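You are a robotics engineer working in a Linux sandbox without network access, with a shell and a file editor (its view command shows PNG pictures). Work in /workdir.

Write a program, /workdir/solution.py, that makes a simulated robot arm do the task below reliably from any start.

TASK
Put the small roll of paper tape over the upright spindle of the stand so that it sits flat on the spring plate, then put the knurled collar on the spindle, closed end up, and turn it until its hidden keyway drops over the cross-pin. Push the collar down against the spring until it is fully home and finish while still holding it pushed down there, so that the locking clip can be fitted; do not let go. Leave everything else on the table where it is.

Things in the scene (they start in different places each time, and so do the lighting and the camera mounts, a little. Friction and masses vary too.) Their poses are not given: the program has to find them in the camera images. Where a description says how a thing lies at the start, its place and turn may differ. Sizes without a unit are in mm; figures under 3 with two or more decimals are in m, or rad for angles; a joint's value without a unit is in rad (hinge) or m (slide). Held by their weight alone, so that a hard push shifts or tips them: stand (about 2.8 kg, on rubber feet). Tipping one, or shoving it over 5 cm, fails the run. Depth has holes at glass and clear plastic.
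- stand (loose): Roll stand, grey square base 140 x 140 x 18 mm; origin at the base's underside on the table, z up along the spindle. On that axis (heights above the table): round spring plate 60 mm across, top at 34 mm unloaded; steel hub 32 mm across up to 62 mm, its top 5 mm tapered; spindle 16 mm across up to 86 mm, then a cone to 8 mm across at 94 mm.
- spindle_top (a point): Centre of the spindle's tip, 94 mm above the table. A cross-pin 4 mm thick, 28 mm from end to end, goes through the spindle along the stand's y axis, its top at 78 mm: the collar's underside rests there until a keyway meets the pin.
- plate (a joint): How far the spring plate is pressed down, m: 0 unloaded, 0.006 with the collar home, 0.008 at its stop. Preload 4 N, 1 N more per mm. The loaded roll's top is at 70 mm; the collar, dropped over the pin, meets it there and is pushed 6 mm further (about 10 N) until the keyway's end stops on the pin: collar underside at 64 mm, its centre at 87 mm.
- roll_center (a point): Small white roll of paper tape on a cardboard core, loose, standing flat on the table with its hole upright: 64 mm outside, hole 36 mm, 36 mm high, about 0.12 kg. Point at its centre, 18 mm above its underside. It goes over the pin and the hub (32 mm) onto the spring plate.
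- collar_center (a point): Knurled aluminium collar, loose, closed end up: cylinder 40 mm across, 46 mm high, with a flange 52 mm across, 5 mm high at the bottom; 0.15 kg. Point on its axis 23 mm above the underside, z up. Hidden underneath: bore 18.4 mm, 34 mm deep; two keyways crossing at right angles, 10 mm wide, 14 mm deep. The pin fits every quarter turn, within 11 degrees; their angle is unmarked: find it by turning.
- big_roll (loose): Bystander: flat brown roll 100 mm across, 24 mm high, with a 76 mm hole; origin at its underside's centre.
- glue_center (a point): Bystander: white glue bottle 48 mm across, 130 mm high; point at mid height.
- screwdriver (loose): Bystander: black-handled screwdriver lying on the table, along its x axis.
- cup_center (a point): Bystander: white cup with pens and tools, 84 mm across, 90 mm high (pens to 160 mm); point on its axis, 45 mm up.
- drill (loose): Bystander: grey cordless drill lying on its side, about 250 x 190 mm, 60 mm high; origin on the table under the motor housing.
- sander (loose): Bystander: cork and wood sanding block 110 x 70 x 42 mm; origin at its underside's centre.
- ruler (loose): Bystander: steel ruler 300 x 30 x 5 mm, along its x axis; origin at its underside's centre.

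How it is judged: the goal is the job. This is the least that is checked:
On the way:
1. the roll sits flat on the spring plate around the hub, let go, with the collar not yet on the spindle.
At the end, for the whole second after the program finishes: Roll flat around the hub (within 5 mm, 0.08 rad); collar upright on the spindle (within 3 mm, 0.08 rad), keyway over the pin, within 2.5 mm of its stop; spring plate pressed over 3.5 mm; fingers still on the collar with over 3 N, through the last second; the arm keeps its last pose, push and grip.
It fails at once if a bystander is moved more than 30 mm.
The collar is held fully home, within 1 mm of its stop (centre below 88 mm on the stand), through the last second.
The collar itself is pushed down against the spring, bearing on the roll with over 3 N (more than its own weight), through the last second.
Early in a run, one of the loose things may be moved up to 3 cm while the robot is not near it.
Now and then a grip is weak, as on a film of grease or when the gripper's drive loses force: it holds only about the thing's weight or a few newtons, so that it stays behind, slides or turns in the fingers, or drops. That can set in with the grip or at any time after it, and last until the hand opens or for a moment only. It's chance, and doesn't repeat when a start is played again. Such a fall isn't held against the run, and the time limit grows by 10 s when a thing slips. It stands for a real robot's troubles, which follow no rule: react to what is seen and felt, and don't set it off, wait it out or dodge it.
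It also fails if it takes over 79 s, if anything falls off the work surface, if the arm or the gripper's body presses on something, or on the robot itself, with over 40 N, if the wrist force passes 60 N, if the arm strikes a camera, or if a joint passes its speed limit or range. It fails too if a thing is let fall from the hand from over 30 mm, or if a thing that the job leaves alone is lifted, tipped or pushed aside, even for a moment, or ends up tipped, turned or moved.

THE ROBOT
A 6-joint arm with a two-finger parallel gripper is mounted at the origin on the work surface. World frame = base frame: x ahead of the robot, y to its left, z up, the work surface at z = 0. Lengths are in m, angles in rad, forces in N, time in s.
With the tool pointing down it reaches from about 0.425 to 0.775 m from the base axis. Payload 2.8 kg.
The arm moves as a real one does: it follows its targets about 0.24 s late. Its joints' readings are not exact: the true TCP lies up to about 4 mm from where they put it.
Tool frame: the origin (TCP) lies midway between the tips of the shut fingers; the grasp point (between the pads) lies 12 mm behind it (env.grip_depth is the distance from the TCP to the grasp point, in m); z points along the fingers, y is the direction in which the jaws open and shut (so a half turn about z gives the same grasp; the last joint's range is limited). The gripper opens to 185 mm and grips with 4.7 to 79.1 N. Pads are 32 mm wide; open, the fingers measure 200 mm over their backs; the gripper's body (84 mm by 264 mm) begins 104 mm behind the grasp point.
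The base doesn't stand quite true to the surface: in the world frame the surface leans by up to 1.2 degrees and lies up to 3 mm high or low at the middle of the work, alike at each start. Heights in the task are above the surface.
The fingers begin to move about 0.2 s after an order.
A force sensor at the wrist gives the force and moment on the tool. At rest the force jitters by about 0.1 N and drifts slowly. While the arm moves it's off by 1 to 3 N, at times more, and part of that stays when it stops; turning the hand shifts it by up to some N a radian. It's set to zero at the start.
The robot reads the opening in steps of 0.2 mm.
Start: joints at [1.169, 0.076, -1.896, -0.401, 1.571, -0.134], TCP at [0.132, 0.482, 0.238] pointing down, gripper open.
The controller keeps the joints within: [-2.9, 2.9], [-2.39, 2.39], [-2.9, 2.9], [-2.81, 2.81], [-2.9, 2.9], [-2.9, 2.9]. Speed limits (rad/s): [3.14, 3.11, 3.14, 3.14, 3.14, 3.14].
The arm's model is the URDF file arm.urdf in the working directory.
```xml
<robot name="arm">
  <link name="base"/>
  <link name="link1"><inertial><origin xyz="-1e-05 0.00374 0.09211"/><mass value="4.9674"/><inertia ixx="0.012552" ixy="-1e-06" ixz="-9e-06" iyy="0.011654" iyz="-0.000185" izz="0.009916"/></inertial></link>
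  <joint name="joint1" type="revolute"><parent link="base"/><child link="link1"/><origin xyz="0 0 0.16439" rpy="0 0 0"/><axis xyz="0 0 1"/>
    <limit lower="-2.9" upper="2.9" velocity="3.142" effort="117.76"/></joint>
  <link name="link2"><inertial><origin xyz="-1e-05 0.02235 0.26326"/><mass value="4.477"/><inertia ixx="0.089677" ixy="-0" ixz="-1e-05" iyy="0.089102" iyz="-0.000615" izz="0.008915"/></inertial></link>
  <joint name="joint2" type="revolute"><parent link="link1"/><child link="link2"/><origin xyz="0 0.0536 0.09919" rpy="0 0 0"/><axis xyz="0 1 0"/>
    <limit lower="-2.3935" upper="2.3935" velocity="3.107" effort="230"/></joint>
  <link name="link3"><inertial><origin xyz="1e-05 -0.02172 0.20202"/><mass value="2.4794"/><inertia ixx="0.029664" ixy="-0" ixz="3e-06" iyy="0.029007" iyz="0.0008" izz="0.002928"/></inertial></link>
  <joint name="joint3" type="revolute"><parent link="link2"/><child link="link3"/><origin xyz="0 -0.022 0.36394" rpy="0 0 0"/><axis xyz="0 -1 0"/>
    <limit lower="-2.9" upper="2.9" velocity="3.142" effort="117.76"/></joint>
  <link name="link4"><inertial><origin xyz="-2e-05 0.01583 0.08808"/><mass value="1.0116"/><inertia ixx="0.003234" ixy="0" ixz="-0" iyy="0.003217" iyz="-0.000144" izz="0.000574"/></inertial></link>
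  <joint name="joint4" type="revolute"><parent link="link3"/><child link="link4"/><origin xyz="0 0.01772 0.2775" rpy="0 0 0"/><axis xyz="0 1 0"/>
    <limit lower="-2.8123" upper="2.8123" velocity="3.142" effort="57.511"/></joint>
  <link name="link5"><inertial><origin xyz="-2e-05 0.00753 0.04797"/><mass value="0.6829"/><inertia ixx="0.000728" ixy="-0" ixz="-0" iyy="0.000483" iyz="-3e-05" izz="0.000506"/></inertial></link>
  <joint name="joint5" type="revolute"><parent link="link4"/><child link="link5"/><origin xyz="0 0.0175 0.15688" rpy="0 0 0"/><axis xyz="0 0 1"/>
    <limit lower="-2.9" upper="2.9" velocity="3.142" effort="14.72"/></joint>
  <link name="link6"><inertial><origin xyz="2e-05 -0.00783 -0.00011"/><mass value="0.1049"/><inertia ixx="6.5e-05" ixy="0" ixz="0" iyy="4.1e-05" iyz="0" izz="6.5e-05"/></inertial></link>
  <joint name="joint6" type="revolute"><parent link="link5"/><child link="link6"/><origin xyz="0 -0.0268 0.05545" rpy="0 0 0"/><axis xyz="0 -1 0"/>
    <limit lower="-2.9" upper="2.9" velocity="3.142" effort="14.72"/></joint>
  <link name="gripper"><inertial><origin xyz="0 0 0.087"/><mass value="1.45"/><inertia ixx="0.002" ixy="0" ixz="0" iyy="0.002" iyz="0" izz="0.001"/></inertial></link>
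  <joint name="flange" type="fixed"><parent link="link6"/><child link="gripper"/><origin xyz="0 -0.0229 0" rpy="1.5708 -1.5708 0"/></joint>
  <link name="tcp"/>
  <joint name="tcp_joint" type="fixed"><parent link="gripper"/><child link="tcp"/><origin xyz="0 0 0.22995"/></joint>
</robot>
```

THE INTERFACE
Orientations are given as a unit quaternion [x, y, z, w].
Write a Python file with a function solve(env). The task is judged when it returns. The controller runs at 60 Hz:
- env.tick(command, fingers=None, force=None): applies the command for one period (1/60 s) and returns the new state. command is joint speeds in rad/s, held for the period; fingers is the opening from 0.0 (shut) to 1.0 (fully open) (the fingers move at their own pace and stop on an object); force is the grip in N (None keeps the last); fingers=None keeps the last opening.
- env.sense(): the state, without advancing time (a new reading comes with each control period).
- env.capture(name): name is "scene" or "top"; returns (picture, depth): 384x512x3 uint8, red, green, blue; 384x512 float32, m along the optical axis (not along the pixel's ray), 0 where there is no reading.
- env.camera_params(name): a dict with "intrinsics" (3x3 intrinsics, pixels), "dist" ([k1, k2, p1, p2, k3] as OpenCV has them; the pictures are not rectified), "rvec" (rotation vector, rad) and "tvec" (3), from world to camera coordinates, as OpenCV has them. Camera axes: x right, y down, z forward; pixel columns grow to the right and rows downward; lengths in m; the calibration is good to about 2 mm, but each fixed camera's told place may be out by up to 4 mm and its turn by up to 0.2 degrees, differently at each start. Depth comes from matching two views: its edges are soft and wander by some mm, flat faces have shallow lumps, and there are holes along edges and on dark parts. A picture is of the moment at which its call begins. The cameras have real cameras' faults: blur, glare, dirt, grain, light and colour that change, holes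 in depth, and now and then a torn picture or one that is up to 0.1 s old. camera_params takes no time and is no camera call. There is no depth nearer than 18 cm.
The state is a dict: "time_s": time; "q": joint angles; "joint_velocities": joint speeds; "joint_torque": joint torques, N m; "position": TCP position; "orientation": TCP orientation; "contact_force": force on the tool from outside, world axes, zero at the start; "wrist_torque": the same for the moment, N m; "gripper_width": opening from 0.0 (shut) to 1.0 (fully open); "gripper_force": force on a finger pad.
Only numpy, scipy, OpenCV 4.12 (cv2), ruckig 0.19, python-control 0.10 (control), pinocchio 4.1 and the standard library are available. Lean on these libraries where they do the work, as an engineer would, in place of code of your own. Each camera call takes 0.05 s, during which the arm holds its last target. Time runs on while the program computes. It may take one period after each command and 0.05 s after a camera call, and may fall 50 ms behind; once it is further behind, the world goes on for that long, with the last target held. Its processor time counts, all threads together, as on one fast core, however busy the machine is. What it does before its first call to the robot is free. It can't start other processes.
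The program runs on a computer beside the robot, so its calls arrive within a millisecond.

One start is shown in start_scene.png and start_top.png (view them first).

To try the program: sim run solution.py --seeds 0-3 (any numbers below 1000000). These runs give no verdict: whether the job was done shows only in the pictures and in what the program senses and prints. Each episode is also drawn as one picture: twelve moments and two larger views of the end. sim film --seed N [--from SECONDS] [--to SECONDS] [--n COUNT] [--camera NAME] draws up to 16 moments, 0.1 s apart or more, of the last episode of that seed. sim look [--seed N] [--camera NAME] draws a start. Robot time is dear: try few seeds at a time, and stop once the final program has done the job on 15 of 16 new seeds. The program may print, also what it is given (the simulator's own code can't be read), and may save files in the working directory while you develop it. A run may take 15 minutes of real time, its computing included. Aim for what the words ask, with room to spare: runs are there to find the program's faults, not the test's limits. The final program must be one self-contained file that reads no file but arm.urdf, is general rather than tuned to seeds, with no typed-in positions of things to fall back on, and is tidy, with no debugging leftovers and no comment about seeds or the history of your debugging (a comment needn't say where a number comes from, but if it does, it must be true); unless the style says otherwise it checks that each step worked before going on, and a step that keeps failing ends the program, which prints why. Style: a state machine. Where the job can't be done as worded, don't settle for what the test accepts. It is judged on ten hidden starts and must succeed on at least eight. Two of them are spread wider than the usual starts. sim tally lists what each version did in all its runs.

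View /workdir/start_scene.png

View /workdir/start_top.png

```bash
cd /workdir; ls -la; sim --help; cat arm.urdf | head -50; nproc; python -V
```

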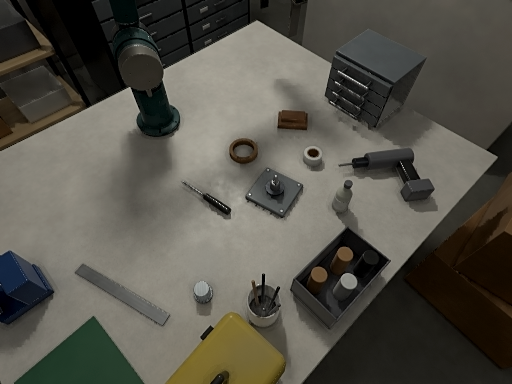

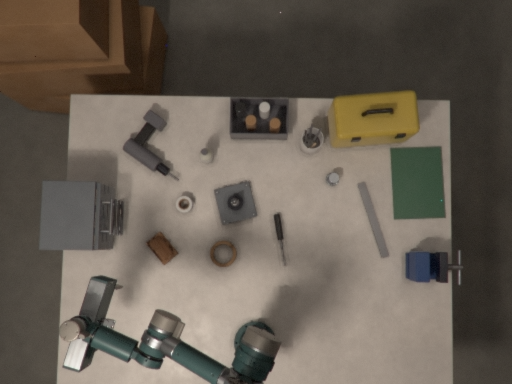

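```text
total 472
drwxr-xr-x  3 agent agent   4096 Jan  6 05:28 .
drwxr-xr-x 23 root  root    4096 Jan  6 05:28 ..
-rw-r--r--  1 agent agent   3038 Jan  1  1970 arm.urdf
drwxr-xr-x  2 agent agent   4096 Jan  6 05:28 pics
-rw-r--r--  1 agent agent 235778 Jan  1  1970 start_scene.png
-rw-r--r--  1 agent agent 228706 Jan  1  1970 start_top.png
usage: sim [-h] {run,look,film,tally} ...

positional arguments:
  {run,look,film,tally}

options:
  -h, --help            show this help message and exit
<robot name="arm">
  <link name="base"/>
  <link name="link1"><inertial><origin xyz="-1e-05 0.00374 0.09211"/><mass value="4.9674"/><inertia ixx="0.012552" ixy="-1e-06" ixz="-9e-06" iyy="0.011654" iyz="-0.000185" izz="0.009916"/></inertial></link>
  <joint name="joint1" type="revolute"><parent link="base"/><child link="link1"/><origin xyz="0 0 0.16439" rpy="0 0 0"/><axis xyz="0 0 1"/>
    <limit lower="-2.9" upper="2.9" velocity="3.142" effort="117.76"/></joint>
  <link name="link2"><inertial><origin xyz="-1e-05 0.02235 0.26326"/><mass value="4.477"/><inertia ixx="0.089677" ixy="-0" ixz="-1e-05" iyy="0.089102" iyz="-0.000615" izz="0.008915"/></inertial></link>
  <joint name="joint2" type="revolute"><parent link="link1"/><child link="link2"/><origin xyz="0 0.0536 0.09919" rpy="0 0 0"/><axis xyz="0 1 0"/>
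    <limit lower="-2.3935" upper="2.3935" velocity="3.107" effort="230"/></joint>
  <link name="link3"><inertial><origin xyz="1e-05 -0.02172 0.20202"/><mass value="2.4794"/><inertia ixx="0.029664" ixy="-0" ixz="3e-06" iyy="0.029007" iyz="0.0008" izz="0.002928"/></inertial></link>
  <joint name="joint3" type="revolute"><parent link="link2"/><child link="link3"/><origin xyz="0 -0.022 0.36394" rpy="0 0 0"/><axis xyz="0 -1 0"/>
    <limit lower="-2.9" upper="2.9" velocity="3.142" effort="117.76"/></joint>
  <link name="link4"><inertial><origin xyz="-2e-05 0.01583 0.08808"/><mass value="1.0116"/><inertia ixx="0.003234" ixy="0" ixz="-0" iyy="0.003217" iyz="-0.000144" izz="0.000574"/></inertial></link>
  <joint name="joint4" type="revolute"><parent link="link3"/><child link="link4"/><origin xyz="0 0.01772 0.2775" rpy="0 0 0"/><axis xyz="0 1 0"/>
    <limit lower="-2.8123" upper="2.8123" velocity="3.142" effort="57.511"/></joint>
  <link name="link5"><inertial><origin xyz="-2e-05 0.00753 0.04797"/><mass value="0.6829"/><inertia ixx="0.000728" ixy="-0" ixz="-0" iyy="0.000483" iyz="-3e-05" izz="0.000506"/></inertial></link>
  <joint name="joint5" type="revolute"><parent link="link4"/><child link="link5"/><origin xyz="0 0.0175 0.15688" rpy="0 0 0"/><axis xyz="0 0 1"/>
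    <limit lower="-2.9" upper="2.9" velocity="3.142" effort="14.72"/></joint>
  <link name="link6"><inertial><origin xyz="2e-05 -0.00783 -0.00011"/><mass value="0.1049"/><inertia ixx="6.5e-05" ixy="0" ixz="0" iyy="4.1e-05" iyz="0" izz="6.5e-05"/></inertial></link>
  <joint name="joint6" type="revolute"><parent link="link5"/><child link="link6"/><origin xyz="0 -0.0268 0.05545" rpy="0 0 0"/><axis xyz="0 -1 0"/>
    <limit lower="-2.9" upper="2.9" velocity="3.142" effort="14.72"/></joint>
  <link name="gripper"><inertial><origin xyz="0 0 0.087"/><mass value="1.45"/><inertia ixx="0.002" ixy="0" ixz="0" iyy="0.002" iyz="0" izz="0.001"/></inertial></link>
  <joint name="flange" type="fixed"><parent link="link6"/><child link="gripper"/><origin xyz="0 -0.0229 0" rpy="1.5708 -1.5708 0"/></joint>
  <link name="tcp"/>
  <joint name="tcp_joint" type="fixed"><parent link="gripper"/><child link="tcp"/><origin xyz="0 0 0.22995"/></joint>
</robot>4
Python 3.13.15
```

```bash
cd /workdir; for c in run look film tally; do sim $c --help; done; ls pics; sim tally; python -c "import matplotlib; print(matplotlib.__version__)"
```

```bash
cd /workdir; for s in 1 2 3 4 5 6; do sim look --seed $s; done; ls pics
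```

```text
usage: sim run [-h] [--seeds SEEDS] [--film] program

positional arguments:
  program

options:
  -h, --help     show this help message and exit
  --seeds SEEDS
  --film
usage: sim look [-h] [--seed SEED] [--camera CAMERA]

options:
  -h, --help       show this help message and exit
  --seed SEED
  --camera CAMERA
usage: sim film [-h] [--seed SEED] [--from START] [--to STOP] [--n N]
                [--camera CAMERA]

options:
  -h, --help       show this help message and exit
  --seed SEED
  --from START
  --to STOP
  --n N
  --camera CAMERA
usage: sim tally [-h] [program]

positional arguments:
  program

options:
  -h, --help  show this help message and exit
no runs yet
3.11.2
```

```text
picture: /workdir/pics/look_1.png
picture: /workdir/pics/look_2.png
picture: /workdir/pics/look_3.png
picture: /workdir/pics/look_4.png
picture: /workdir/pics/look_5.png
picture: /workdir/pics/look_6.png
look_1.png
look_2.png
look_3.png
look_4.png
look_5.png
look_6.png
```

```bash
cd /workdir; python -c "
import cv2,numpy as np
ims=[cv2.imread(f'pics/look_{i}.png') for i in range(1,7)]
print(ims[0].shape)
cv2.imwrite('pics/m.png',np.vstack([np.hstack(ims[i:i+2]) for i in (0,2,4)]))"
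```

View /workdir/pics/m.png

```text
(384, 512, 3)
```

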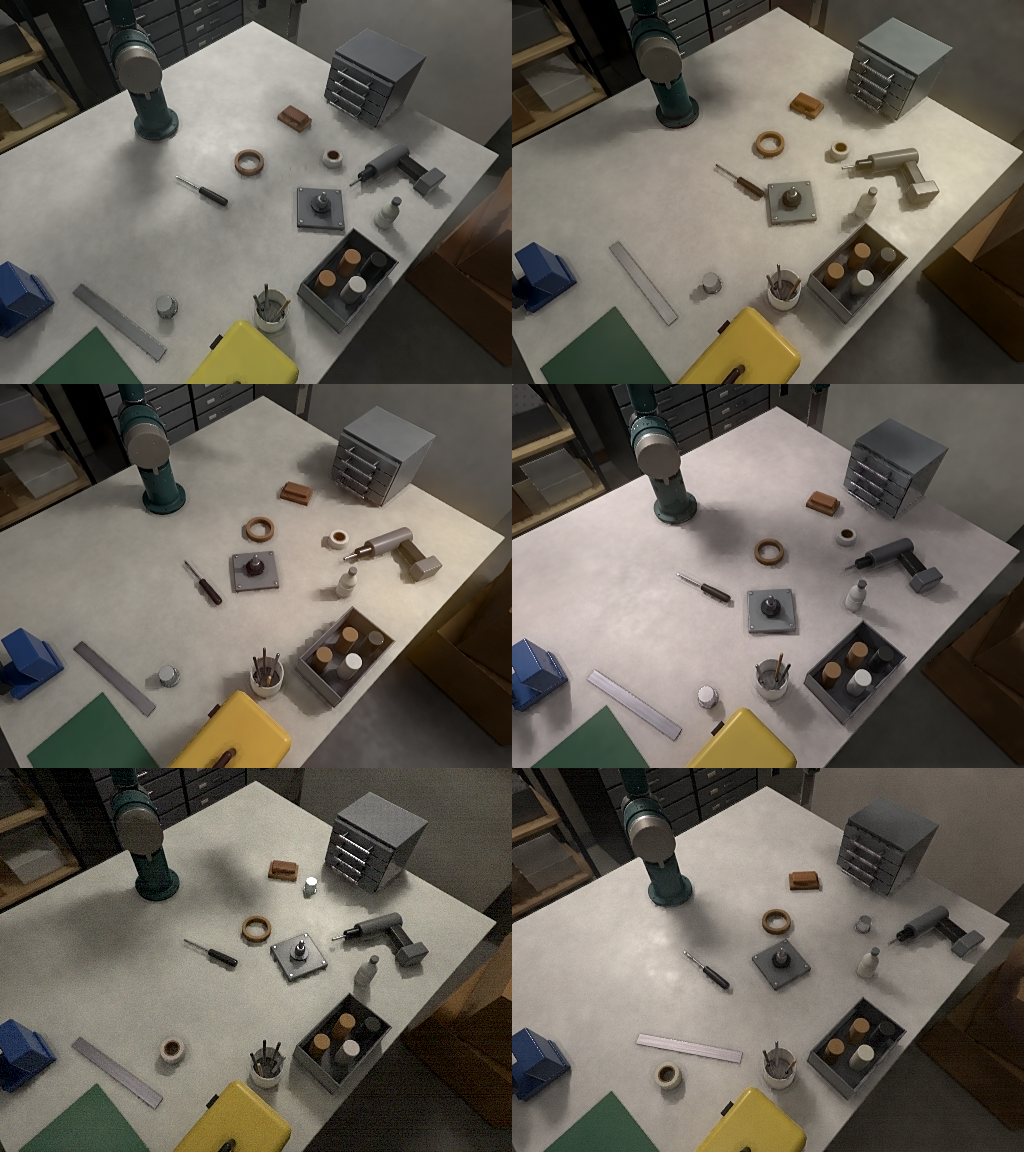

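```bash
cd /workdir; mkdir -p data; cat > probe.py <<'E'
import numpy as np, pickle, os, time
def solve(env):
    d={'cam':{n:env.camera_params(n) for n in('scene','top')},'s':env.sense(),'gd':env.grip_depth,'scene':[],'top':[]}
    for i in range(6):
        for n in('scene','top'): d[n].append(env.capture(n))
    k=len([f for f in os.listdir('data') if f.startswith('p')])
    name='data/p_%d.pkl'%int(abs(np.ravel(d['cam']['top']['tvec'])[0])*1e7)
    pickle.dump(d,open(name,'wb'))
    print(name,env.sense(),d['cam'],[a for a in dir(env) if not a.startswith('_')])
E
time sim run probe.py --seeds 0-7; ls -la data
```

```text
seed 0: ran (1.9 s)
  peaks (forces smoothed over 0.04 s; joint_speed as a share of its limit): {'wrist_N': 0.15, 'joint_speed': 0.0}
  printed:
    data/p_261215.pkl {'time_s': 0.6, 'q': array([ 1.16898913,  0.076749  , -1.89547317, -0.40047636,  1.57078727,
           -0.13399839]), 'joint_velocities': array([ 0.00264731, -0.0031168 ,  0.00072276,  0.00012928, -0.00013421,
           -0.00082589]), 'joint_torque': array([ 3.66706427e-01, -3.13302022e+01,  2.45710519e+01, -5.40059156e+00,
            3.28779100e-02,  5.18459964e-03]), 'position': array([0.13224986, 0.48208372, 0.23816926]), 'orientation': array([ 7.95178818e-01,  6.06374820e-01, -4.10338038e-04,  2.38789204e-04]), 'contact_force': array([-0.06855641, -0.16476699, -0.02227523]), 'wrist_torque': array([0.00163758, 0.00556823, 0.00147748]), 'gripper_force': 0.0, 'gripper_width': 0.9995665835951892} {'scene': {'intrinsics': array([[327.84,   0.  , 253.34],
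           [  0.  , 327.84, 196.54],
           [  0.  ,   0.  ,   1.  ]]), 'dist': array([0.05, 0.  , 0.  , 0.  , 0.  ]), 'rvec': array([ 2.42454143,  1.05897575, -0.27643093]), 'tvec': array([-0.33866053, -0.298872  ,  1.23534121])}, 'top': {'intrinsics': array([[486.82666667,   0.        , 260.51333333],
           [  0.        , 486.82666667, 204.3       ],
           [  0.        ,   0.        ,   1.        ]]), 'dist': array([-0.0007,  0.    ,  0.    ,  0.    ,  0.    ]), 'rvec': array([ 2.17047451, -2.18255591,  0.11594667]), 'tvec': array([-0.02612158,  0.53023585,  1.80936567])}} ['IKError', 'camera_params', 'capture', 'grip_depth', 'sense', 'tick']
seed 1: ran (1.9 s)
  peaks (forces smoothed over 0.04 s; joint_speed as a share of its limit): {'wrist_N': 0.15, 'joint_speed': 0.0}
  printed:
    data/p_44083.pkl {'time_s': 0.6, 'q': array([ 1.16898547,  0.07674512, -1.89547515, -0.40047623,  1.57078911,
           -0.13400161]), 'joint_velocities': array([-0.00053995,  0.00071837, -0.00040575, -0.00229594,  0.00104186,
            0.00111163]), 'joint_torque': array([ 3.62902314e-01, -3.13220688e+01,  2.45726853e+01, -5.40794207e+00,
            2.66505366e-02,  4.92781095e-03]), 'position': array([0.13225087, 0.48208278, 0.23817022]), 'orientation': array([ 7.95178952e-01,  6.06374645e-01, -4.10026216e-04,  2.37555898e-04]), 'contact_force': array([-0.01822738, -0.07370366,  0.13361937]), 'wrist_torque': array([-0.00891285,  0.00441917, -0.01600613]), 'gripper_force': 0.0, 'gripper_width': 0.9995665835951892} {'scene': {'intrinsics': array([[327.84,   0.  , 253.34],
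           [  0.  , 327.84, 196.54],
           [  0.  ,   0.  ,   1.  ]]), 'dist': array([0.05, 0.  , 0.  , 0.  , 0.  ]), 'rvec': array([ 2.40292668,  1.00251961, -0.2761653 ]), 'tvec': array([-0.35902842, -0.27462174,  1.2169036 ])}, 'top': {'intrinsics': array([[486.82666667,   0.        , 260.51333333],
           [  0.        , 486.82666667, 204.3       ],
           [  0.        ,   0.        ,   1.        ]]), 'dist': array([-0.0007,  0.    ,  0.    ,  0.    ,  0.    ]), 'rvec': array([ 2.15023701, -2.19353345,  0.11867265]), 'tvec': array([-0.00440835,  0.52768438,  1.83018989])}} ['IKError', 'camera_params', 'capture', 'grip_depth', 'sense', 'tick']
seed 2: ran (1.9 s)
  peaks (forces smoothed over 0.04 s; joint_speed as a share of its limit): {'wrist_N': 0.15, 'joint_speed': 0.0}
  printed:
    data/p_374200.pkl {'time_s': 0.6, 'q': array([ 1.16898689,  0.07674428, -1.89547645, -0.40047694,  1.57079189,
           -0.13399659]), 'joint_velocities': array([ 5.19655216e-05, -1.00968807e-04, -5.82297753e-05, -7.64843989e-04,
           -2.37951864e-03,  8.38566445e-04]), 'joint_torque': array([ 3.62438772e-01, -3.13117483e+01,  2.45684497e+01, -5.40814940e+00,
            2.30281857e-02,  8.10426375e-03]), 'position': array([0.13224936, 0.48208301, 0.23817018]), 'orientation': array([ 7.95180040e-01,  6.06373217e-01, -4.10605624e-04,  2.36283314e-04]), 'contact_force': array([ 0.0516619 , -0.09378577, -0.16461961]), 'wrist_torque': array([-0.00047959,  0.0113482 ,  0.00594584]), 'gripper_force': 0.0, 'gripper_width': 0.9995665835951892} {'scene': {'intrinsics': array([[327.84,   0.  , 253.34],
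           [  0.  , 327.84, 196.54],
           [  0.  ,   0.  ,   1.  ]]), 'dist': array([0.05, 0.  , 0.  , 0.  , 0.  ]), 'rvec': array([ 2.4262523 ,  1.07312904, -0.29586232]), 'tvec': array([-0.33202895, -0.32014787,  1.23601226])}, 'top': {'intrinsics': array([[486.82666667,   0.        , 260.51333333],
           [  0.        , 486.82666667, 204.3       ],
           [  0.        ,   0.        ,   1.        ]]), 'dist': array([-0.0007,  0.    ,  0.    ,  0.    ,  0.    ]), 'rvec': array([ 2.19943984, -2.1647234 ,  0.13737834]), 'tvec': array([-0.03742004,  0.53298401,  1.83330759])}} ['IKError', 'camera_params', 'capture', 'grip_depth', 'sense', 'tick']
seed 3: ran (1.9 s)
  peaks (forces smoothed over 0.04 s; joint_speed as a share of its limit): {'wrist_N': 0.15, 'joint_speed': 0.0}
  printed:
    data/p_157661.pkl {'time_s': 0.6, 'q': array([ 1.16898536,  0.076747  , -1.89547322, -0.40047722,  1.57078765,
           -0.13400137]), 'joint_velocities': array([-0.0017352 ,  0.00162801, -0.00010278,  0.00053534,  0.00028542,
           -0.00069157]), 'joint_torque': array([ 3.57995740e-01, -3.13253617e+01,  2.45759753e+01, -5.39185490e+00,
            3.32746205e-02,  4.48521009e-03]), 'position': array([0.13225168, 0.48208351, 0.2381704 ]), 'orientation': array([ 7.95179056e-01,  6.06374509e-01, -4.09212524e-04,  2.37933519e-04]), 'contact_force': array([-0.08258471,  0.04989917, -0.1089885 ]), 'wrist_torque': array([ 0.00247222, -0.01129474,  0.00015517]), 'gripper_force': 0.0, 'gripper_width': 0.9995665835951892} {'scene': {'intrinsics': array([[327.84,   0.  , 253.34],
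           [  0.  , 327.84, 196.54],
           [  0.  ,   0.  ,   1.  ]]), 'dist': array([0.05, 0.  , 0.  , 0.  , 0.  ]), 'rvec': array([ 2.41902899,  1.06044874, -0.28615031]), 'tvec': array([-0.33536689, -0.31559491,  1.24072631])}, 'top': {'intrinsics': array([[486.82666667,   0.        , 260.51333333],
           [  0.        , 486.82666667, 204.3       ],
           [  0.        ,   0.        ,   1.        ]]), 'dist': array([-0.0007,  0.    ,  0.    ,  0.    ,  0.    ]), 'rvec': array([ 2.20745594, -2.15619596,  0.09118047]), 'tvec': array([-0.01576619,  0.50997286,  1.84434147])}} ['IKError', 'camera_params', 'capture', 'grip_depth', 'sense', 'tick']
seed 4: ran (1.9 s)
  peaks (forces smoothed over 0.04 s; joint_speed as a share of its limit): {'wrist_N': 0.15, 'joint_speed': 0.0}
  printed:
    data/p_182008.pkl {'time_s': 0.6, 'q': array([ 1.1689864 ,  0.07674907, -1.89547805, -0.40047522,  1.57079311,
           -0.13399995]), 'joint_velocities': array([ 0.00028686,  0.00106803, -0.00078373, -0.00076917,  0.00113963,
           -0.00021446]), 'joint_torque': array([ 3.70873265e-01, -3.13206871e+01,  2.45721413e+01, -5.41523488e+00,
            2.49982293e-02,  8.48313693e-04]), 'position': array([0.1322488 , 0.48208196, 0.23816669]), 'orientation': array([ 7.95179169e-01,  6.06374357e-01, -4.14432423e-04,  2.37759211e-04]), 'contact_force': array([ 0.04264329, -0.03112472, -0.1532055 ]), 'wrist_torque': array([-0.00237304, -0.0021395 ,  0.00164132]), 'gripper_force': 0.0, 'gripper_width': 0.9995665835951892} {'scene': {'intrinsics': array([[327.84,   0.  , 253.34],
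           [  0.  , 327.84, 196.54],
           [  0.  ,   0.  ,   1.  ]]), 'dist': array([0.05, 0.  , 0.  , 0.  , 0.  ]), 'rvec': array([ 2.39130735,  1.06994548, -0.30689443]), 'tvec': array([-0.33569719, -0.2744949 ,  1.23987748])}, 'top': {'intrinsics': array([[486.82666667,   0.        , 260.51333333],
           [  0.        , 486.82666667, 204.3       ],
           [  0.        ,   0.        ,   1.        ]]), 'dist': array([-0.0007,  0.    ,  0.    ,  0.    ,  0.    ]), 'rvec': array([ 2.18195243, -2.15279881,  0.11291252]), 'tvec': array([-0.01820084,  0.53243416,  1.83337776])}} ['IKError', 'camera_params', 'capture', 'grip_depth', 'sense', 'tick']
seed 5: ran (1.9 s)
  peaks (forces smoothed over 0.04 s; joint_speed as a share of its limit): {'wrist_N': 0.15, 'joint_speed': 0.0}
  printed:
    data/p_186828.pkl {'time_s': 0.6, 'q': array([ 1.16898591,  0.07674654, -1.895472  , -0.40047604,  1.57079039,
           -0.1340007 ]), 'joint_velocities': array([ 0.00061853,  0.00047608,  0.00068409, -0.00128758, -0.00130044,
            0.00043318]), 'joint_torque': array([ 3.59751503e-01, -3.13304446e+01,  2.45812099e+01, -5.40598745e+00,
            3.50407479e-02,  1.26098078e-02]), 'position': array([0.13225077, 0.48208402, 0.23817095]), 'orientation': array([ 7.95179093e-01,  6.06374460e-01, -4.09674390e-04,  2.36616698e-04]), 'contact_force': array([ 0.05024387,  0.02582379, -0.07525634]), 'wrist_torque': array([-0.00031912, -0.00674446, -0.01767025]), 'gripper_force': 0.0, 'gripper_width': 0.9995665835951892} {'scene': {'intrinsics': array([[327.84,   0.  , 253.34],
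           [  0.  , 327.84, 196.54],
           [  0.  ,   0.  ,   1.  ]]), 'dist': array([0.05, 0.  , 0.  , 0.  , 0.  ]), 'rvec': array([ 2.41982214,  1.03838413, -0.26380334]), 'tvec': array([-0.35472291, -0.30279801,  1.22804984])}, 'top': {'intrinsics': array([[486.82666667,   0.        , 260.51333333],
           [  0.        , 486.82666667, 204.3       ],
           [  0.        ,   0.        ,   1.        ]]), 'dist': array([-0.0007,  0.    ,  0.    ,  0.    ,  0.    ]), 'rvec': array([ 2.16747363, -2.19846456,  0.12357272]), 'tvec': array([-0.01868284,  0.51905572,  1.82548639])}} ['IKError', 'camera_params', 'capture', 'grip_depth', 'sense', 'tick']
seed 6: ran (1.9 s)
  peaks (forces smoothed over 0.04 s; joint_speed as a share of its limit): {'wrist_N': 0.15, 'joint_speed': 0.0}
  printed:
    data/p_402954.pkl {'time_s': 0.6, 'q': array([ 1.16898526,  0.07674682, -1.89547208, -0.40048096,  1.57079242,
           -0.13400347]), 'joint_velocities': array([-1.45406654e-03,  5.53618460e-04, -4.24643570e-04, -2.88540503e-05,
            1.25397436e-03, -2.76420304e-04]), 'joint_torque': array([ 3.50530980e-01, -3.13191733e+01,  2.45761705e+01, -5.39240131e+00,
            3.43001996e-02,  3.39201750e-03]), 'position': array([0.13225109, 0.48208539, 0.23817182]), 'orientation': array([ 7.95178452e-01,  6.06375303e-01, -4.08191843e-04,  2.34604281e-04]), 'contact_force': array([0.04661045, 0.11147876, 0.08102127]), 'wrist_torque': array([0.01692724, 0.00922091, 0.01526784]), 'gripper_force': 0.0, 'gripper_width': 0.9995665835951892} {'scene': {'intrinsics': array([[327.84,   0.  , 253.34],
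           [  0.  , 327.84, 196.54],
           [  0.  ,   0.  ,   1.  ]]), 'dist': array([0.05, 0.  , 0.  , 0.  , 0.  ]), 'rvec': array([ 2.42047985,  1.02406928, -0.27394668]), 'tvec': array([-0.35604035, -0.28135129,  1.23238932])}, 'top': {'intrinsics': array([[486.82666667,   0.        , 260.51333333],
           [  0.        , 486.82666667, 204.3       ],
           [  0.        ,   0.        ,   1.        ]]), 'dist': array([-0.0007,  0.    ,  0.    ,  0.    ,  0.    ]), 'rvec': array([ 2.19615075, -2.16926082,  0.10550716]), 'tvec': array([-0.04029545,  0.53300218,  1.82837192])}} ['IKError', 'camera_params', 'capture', 'grip_depth', 'sense', 'tick']
seed 7: ran (1.9 s)
  peaks (forces smoothed over 0.04 s; joint_speed as a share of its limit): {'wrist_N': 0.15, 'joint_speed': 0.0}
  printed:
    data/p_212236.pkl {'time_s': 0.6, 'q': array([ 1.168992  ,  0.07675204, -1.8954754 , -0.40047604,  1.57078984,
           -0.13399903]), 'joint_velocities': array([ 2.86670257e-04, -3.15601461e-04,  1.86268702e-03, -2.45858462e-04,
            4.23070130e-05, -2.68164112e-05]), 'joint_torque': array([ 3.67242651e-01, -3.13390033e+01,  2.45629543e+01, -5.40106902e+00,
            1.28426793e-02,  7.86309009e-03]), 'position': array([0.13224741, 0.48208343, 0.23816664]), 'orientation': array([ 7.95177751e-01,  6.06376217e-01, -4.13402707e-04,  2.39057124e-04]), 'contact_force': array([-0.12057304,  0.0274623 , -0.05288035]), 'wrist_torque': array([-0.00644712,  0.00668461, -0.00951645]), 'gripper_force': 0.0, 'gripper_width': 0.9995665835951892} {'scene': {'intrinsics': array([[327.84,   0.  , 253.34],
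           [  0.  , 327.84, 196.54],
           [  0.  ,   0.  ,   1.  ]]), 'dist': array([0.05, 0.  , 0.  , 0.  , 0.  ]), 'rvec': array([ 2.44386341,  0.98269842, -0.2837321 ]), 'tvec': array([-0.35474983, -0.29227645,  1.20689533])}, 'top': {'intrinsics': array([[486.82666667,   0.        , 260.51333333],
           [  0.        , 486.82666667, 204.3       ],
           [  0.        ,   0.        ,   1.        ]]), 'dist': array([-0.0007,  0.    ,  0.    ,  0.    ,  0.    ]), 'rvec': array([ 2.19907628, -2.13615994,  0.1127667 ]), 'tvec': array([-0.02122366,  0.52615045,  1.81321539])}} ['IKError', 'camera_params', 'capture', 'grip_depth', 'sense', 'tick']
8 run
total 129064
drwxr-xr-x 2 agent agent     4096 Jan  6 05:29 .
drwxr-xr-x 5 agent agent     4096 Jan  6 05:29 ..
-rw-r--r-- 1 agent agent 16517708 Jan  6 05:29 p_157661.pkl
-rw-r--r-- 1 agent agent 16517708 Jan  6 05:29 p_182008.pkl
-rw-r--r-- 1 agent agent 16517708 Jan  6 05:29 p_186828.pkl
-rw-r--r-- 1 agent agent 16517708 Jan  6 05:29 p_212236.pkl
-rw-r--r-- 1 agent agent 16517708 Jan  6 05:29 p_261215.pkl
-rw-r--r-- 1 agent agent 16517708 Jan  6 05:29 p_374200.pkl
-rw-r--r-- 1 agent agent 16517708 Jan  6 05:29 p_402954.pkl
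-rw-r--r-- 1 agent agent 16517708 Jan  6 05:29 p_44083.pkl

real	0m14.622s
user	0m0.018s
sys	0m0.009s
```

```bash
cd /workdir/data; i=0; for n in 261215 44083 374200 157661 182008 186828 402954 212236; do mv p_$n.pkl s$i.pkl; i=$((i+1)); done; cd ..
cat > v1.py <<'E'
import pickle,numpy as np,cv2,matplotlib; matplotlib.use('Agg'); import matplotlib.pyplot as plt,sys
def cloud(cam,dep):
    v,u=np.mgrid[:384,:512]
    r=cv2.undistortPoints(np.stack([u,v],-1).reshape(-1,1,2).astype(np.float32),cam['intrinsics'],cam['dist']).reshape(384,512,2)
    P=np.dstack([r,np.ones((384,512))])*dep[...,None]
    R=cv2.Rodrigues(cam['rvec'])[0]
    return (P-cam['tvec'])@R
if __name__=='__main__':
  d=pickle.load(open(f'data/s{sys.argv[1]}.pkl','rb'))
  fig,ax=plt.subplots(2,2,figsize=(18,13))
  for i,n in enumerate(('scene','top')):
    im,dep=d[n][0]
    P=cloud(d['cam'][n],dep); z=np.where(dep>0,P[...,2],np.nan)
    R=cv2.Rodrigues(d['cam'][n]['rvec'])[0]; print(-R.T@d['cam'][n]['tvec'])
    ax[i,0].imshow(im); m=ax[i,1].imshow(z,vmin=-.02,vmax=.1,cmap='turbo')
    for a in ax[i]:
        if i==0: a.set_xlim(130,450);a.set_ylim(340,90)
        else: a.set_xlim(110,400);a.set_ylim(300,90)
  plt.tight_layout();plt.savefig('pics/a.png',dpi=90)
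E
python v1.py 0
```

View /workdir/pics/a.png

```text
[ 0.86913856 -0.35247044  0.92219633]
[ 0.35311228 -0.01053445  1.85225194]
```

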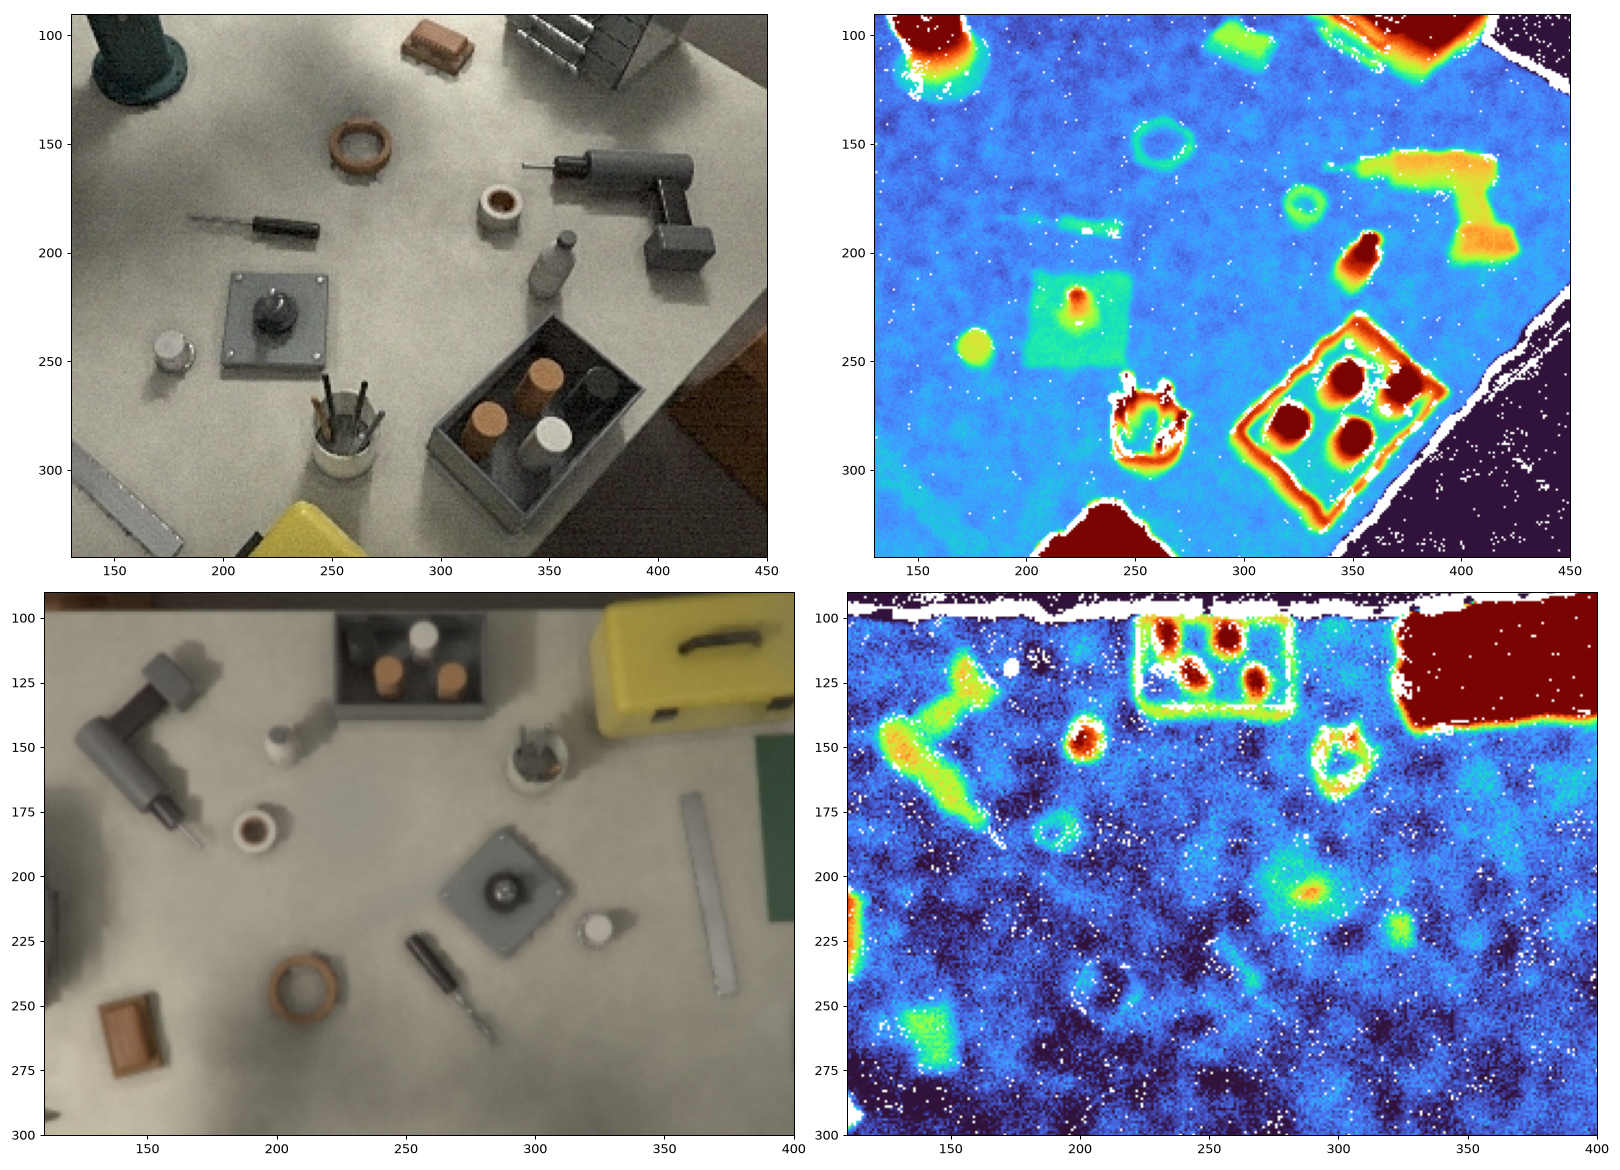

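```bash
cd /workdir; cat > v2.py <<'E'
from v1 import *
import warnings; warnings.simplefilter('ignore')
fig,ax=plt.subplots(2,4,figsize=(22,13))
for s in range(8):
    d=pickle.load(open(f'data/s{s}.pkl','rb'))
    for n in ('top','scene'):
        D=np.array([np.where(x[1]>0,x[1],np.nan) for x in d[n]])
        dep=np.nanmedian(D,0); P=cloud(d['cam'][n],dep)
        m=(P[...,0]>.15)&(P[...,0]<.8)&(abs(P[...,1])<.6)&(abs(P[...,2])<.03)
        Q=P[m];k=np.ones(len(Q),bool);A=np.c_[Q[:,:2]-[.55,0],np.ones(len(Q))]
        for t in(.015,.008,.006,.005):
            c=np.linalg.lstsq(A[k],Q[k,2],rcond=None)[0];r=Q[:,2]-A@c;k=abs(r)<t*(2 if n=='top' else 1)
        print(s,n,np.round(c*1000,1),'res',r[k].std().round(4),'temporal',np.nanmedian(np.nanstd(D,0)[m]).round(4))
    P=P[np.isfinite(P[...,0])];h=P[:,2]-(P[:,:2]-[.55,0])@c[:2]-c[2]
    o=np.argsort(h);a=ax.flat[s];a.scatter(P[o,0],P[o,1],c=h[o],s=3,vmin=-.01,vmax=.2,cmap='turbo');a.set_xlim(.15,.9);a.set_ylim(-.6,.65);a.set_aspect(1)
    t=np.linspace(-1.5,1.5,50)
    for r in(.425,.775):a.plot(r*np.cos(t),r*np.sin(t),'w',lw=.5)
plt.tight_layout();plt.savefig('pics/a.png',dpi=85)
E
python v2.py
```

View /workdir/pics/a.png

```text
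0 top [16.9 -6.6 -6. ] res 0.0045 temporal 0.005
0 scene [14.3 -6.5  3.1] res 0.0019 temporal 0.0021
1 top [17.3 -5.3 -1.4] res 0.0045 temporal 0.0051
1 scene [17.4 -7.1 -1.1] res 0.0018 temporal 0.002
2 top [19.8 -8.7 -1.1] res 0.0045 temporal 0.0052
2 scene [18.3 -5.5  5.2] res 0.0019 temporal 0.0021
3 top [ 15.7 -11.5   5.9] res 0.0044 temporal 0.005
3 scene [ 17.7 -10.8  -4.1] res 0.0019 temporal 0.0021
4 top [ 14.6  -9.8 -13.2] res 0.0044 temporal 0.0052
4 scene [15.8 -8.   1.6] res 0.0019 temporal 0.0021
5 top [ 16.9  -8.9 -13.9] res 0.0045 temporal 0.0051
5 scene [ 15.6 -10.6  -2.2] res 0.0019 temporal 0.0021
6 top [ 16.9 -12.8   7.8] res 0.0044 temporal 0.005
6 scene [18.4 -9.1  0.2] res 0.0019 temporal 0.0021
7 top [20.7 -7.6 -5.1] res 0.0044 temporal 0.0051
7 scene [14.9 -9.  -0.3] res 0.0019 temporal 0.002
```

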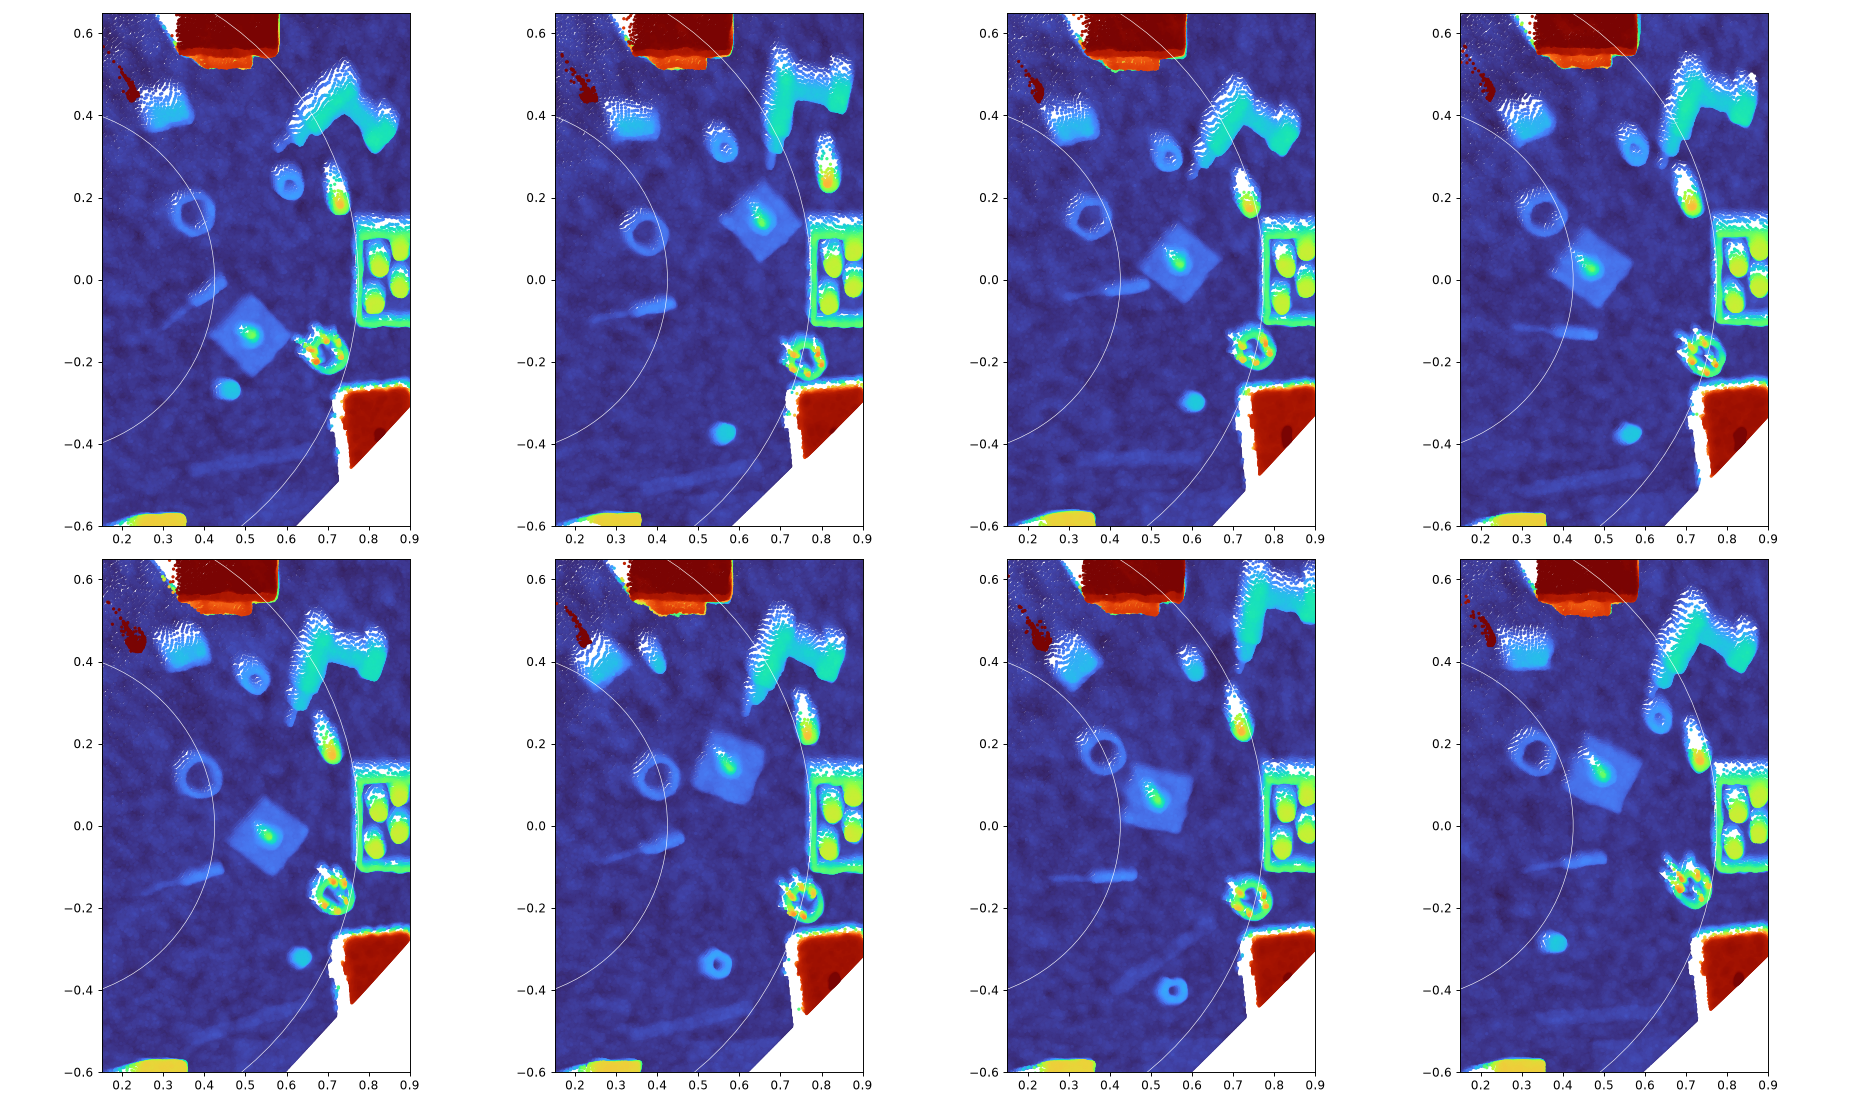

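```bash
cd /workdir; cat > vis.py <<'E'
import numpy as np, cv2, warnings
from scipy.optimize import least_squares
from scipy.spatial.transform import Rotation
# (outer radius, hole radius, top height)
ROLL=[(.032,.018,.036)]
COLLAR=[(.026,0,.005),(.020,0,.046)]
POST=[(.030,0,.034),(.016,0,.060),(.008,0,.090)]
class View:
    def __init__(s,cam):
        v,u=np.mgrid[:384,:512]
        px=np.stack([u,v],-1).reshape(-1,1,2).astype(np.float32)
        r=cv2.undistortPoints(px,cam['intrinsics'],cam['dist']).reshape(384,512,2)
        s.cam=cam;R=cv2.Rodrigues(cam['rvec'])[0]
        s.rays=np.dstack([r,np.ones((384,512))])@R; s.eye=-R.T@cam['tvec']
    def level(s,dep):
        P=s.eye+s.rays*dep[...,None]
        m=(P[...,0]>.15)&(P[...,0]<.8)&(abs(P[...,1])<.6)&(abs(P[...,2])<.03)
        Q=P[m][::3];k=np.ones(len(Q),bool);A=np.c_[Q[:,:2],np.ones(len(Q))]
        for t in(.015,.008,.006,.005):
            c=np.linalg.lstsq(A[k],Q[k,2],rcond=None)[0];k=abs(Q[:,2]-A@c)<t
        n=np.r_[-c[:2],1];n/=np.linalg.norm(n)
        s.R=Rotation.align_vectors([n],[[0,0,1]])[0].as_matrix();s.o=np.r_[0,0,c[2]]
        s.rays=s.rays@s.R;s.eye=(s.eye-s.o)@s.R
        s.slope=s.rays[...,:2]/s.rays[...,2:];s.ground=s.eye[:2]-s.slope*s.eye[2]
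    def H(s,dep): return s.eye[2]+s.rays[...,2]*dep
    def pix(s,p):
        return cv2.projectPoints(np.atleast_2d(p)@s.R.T+s.o,s.cam['rvec'],s.cam['tvec'],s.cam['intrinsics'],s.cam['dist'])[0].reshape(-1,2)
    def render(s,win,model,pose,sig,box=False,ss=3):
        g=cv2.resize(s.ground[win],None,fx=ss,fy=ss)-pose[:2];k=cv2.resize(s.slope[win],None,fx=ss,fy=ss)
        a=(k*k).sum(-1);b=(g*k).sum(-1)/a;c=(g*g).sum(-1)/a
        H=np.zeros(a.shape)
        for R,r,top in model:
            d=b*b-c+R*R/a;q=np.sqrt(np.maximum(d,0));hi=np.minimum(q-b,top)
            h=np.where((d>0)&(hi>=-q-b),hi,0)
            if r:
                d=b*b-c+r*r/a;q=np.sqrt(np.maximum(d,0))
                h=np.where((d>0)&(abs(top+b)<q),-q-b,h)
            H=np.maximum(H,h)
        if box:
            C,S=np.cos(pose[2]),np.sin(pose[2]);M=np.array([[C,-S],[S,C]])
            G=g@M;K=k@M;t1=(-.07-G)/K;t2=(.07-G)/K
            lo=np.minimum(t1,t2).max(-1);hi=np.minimum(np.maximum(t1,t2).min(-1),.018)
            H=np.maximum(H,np.where(hi>=lo,hi,0))
        H=cv2.resize(H,None,fx=1/ss,fy=1/ss,interpolation=cv2.INTER_AREA)
        return cv2.GaussianBlur(H,(0,0),sig)
E
cat > v3.py <<'E'
from vis import *
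import pickle,matplotlib; matplotlib.use('Agg'); import matplotlib.pyplot as plt
from scipy.optimize import minimize
warnings.simplefilter('ignore')
G={0:[(.6,.235),(.455,-.265),(.51,-.135,.8)],5:[(.54,-.335),(.4,.40),(.575,.14,-.2)],6:[(.55,-.4),(.6,.385),(.515,.06,-.15)]}
fig,ax=plt.subplots(6,9,figsize=(22,14))
for i,(sd,g) in enumerate(G.items()):
  d=pickle.load(open(f'data/s{sd}.pkl','rb'))
  for ci,n in enumerate(('scene','top')):
    D=np.array([np.where(x[1]>0,x[1],np.nan) for x in d[n]]);dep=np.nanmedian(D,0)
    v=View(d['cam'][n]);v.level(dep);H=v.H(dep)
    for j,(m,p) in enumerate(zip((ROLL,COLLAR,POST),g)):
        u,w=np.round(v.pix([p[0],p[1],.02])[0]).astype(int);r=34 if j==2 else 18;win=np.s_[w-r:w+r,u-r:u+r]
        def fit(H):
          f=lambda x:np.nansum(np.log1p(((H[win]-v.render(win,m,x[1:]/[1000,1000,100][:len(x)-1],abs(x[0])/5,j==2))/.005)**2))
          x0=np.r_[8,np.array(p)*[1000,1000,100][:len(p)]]
          return minimize(f,x0,method='Nelder-Mead',options=dict(initial_simplex=np.vstack([x0,x0+3*np.eye(len(x0))]),xatol=.05,fatol=.1)).x
        x=fit(H);sp=np.std([fit(v.H(k))[1:3] for k in D],0)
        print(sd,n,j,'sig',round(x[0]/5,2),x[1:].round(1),'framesd',sp.round(2))
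        M=v.render(win,m,x[1:]/[1000,1000,100][:len(x)-1],x[0]/5,j==2)
        a=ax[2*i+ci];a[3*j].imshow(d[n][0][0][win]);a[3*j+1].imshow(H[win],vmin=-.005,vmax=.05);a[3*j+2].imshow(H[win]-M,vmin=-.015,vmax=.015,cmap='bwr')
plt.tight_layout();plt.savefig('pics/a.png',dpi=85)
E
python v3.py
```

View /workdir/pics/a.png

```text
0 scene 0 sig 1.42 [608.8 227.7] framesd [0.66 0.82]
Traceback (most recent call last):
  File "/workdir/v3.py", line 18, in <module>
    x=fit(H);sp=np.std([fit(v.H(k))[1:3] for k in D],0)
  File "/workdir/v3.py", line 17, in fit
    return minimize(f,x0,method='Nelder-Mead',options=dict(initial_simplex=np.vstack([x0,x0+3*np.eye(len(x0))]),xatol=.05,fatol=.1)).x
           ~~~~~~~~^^^^^^^^^^^^^^^^^^^^^^^^^^^^^^^^^^^^^^^^^^^^^^^^^^^^^^^^^^^^^^^^^^^^^^^^^^^^^^^^^^^^^^^^^^^^^^^^^^^^^^^^^^^^^^^^^
  File "/workdir/v3.py", line 15, in <lambda>
    f=lambda x:np.nansum(np.log1p(((H[win]-v.render(win,m,x[1:]/[1000,1000,100][:len(x)-1],abs(x[0])/5,j==2))/.005)**2))
                                           ~~~~~~~~^^^^^^^^^^^^^^^^^^^^^^^^^^^^^^^^^^^^^^^^^^^^^^^^^^^^^^^^^
  File "/workdir/vis.py", line 45, in render
    return cv2.GaussianBlur(H,(0,0),sig)
           ~~~~~~~~~~~~~~~~^^^^^^^^^^^^^
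cv2.error: OpenCV(4.12.0) /io/opencv/modules/imgproc/src/smooth.dispatch.cpp:293: error: (-215:Assertion failed) ksize.width > 0 && ksize.width % 2 == 1 && ksize.height > 0 && ksize.height % 2 == 1 in function 'createGaussianKernels'
```

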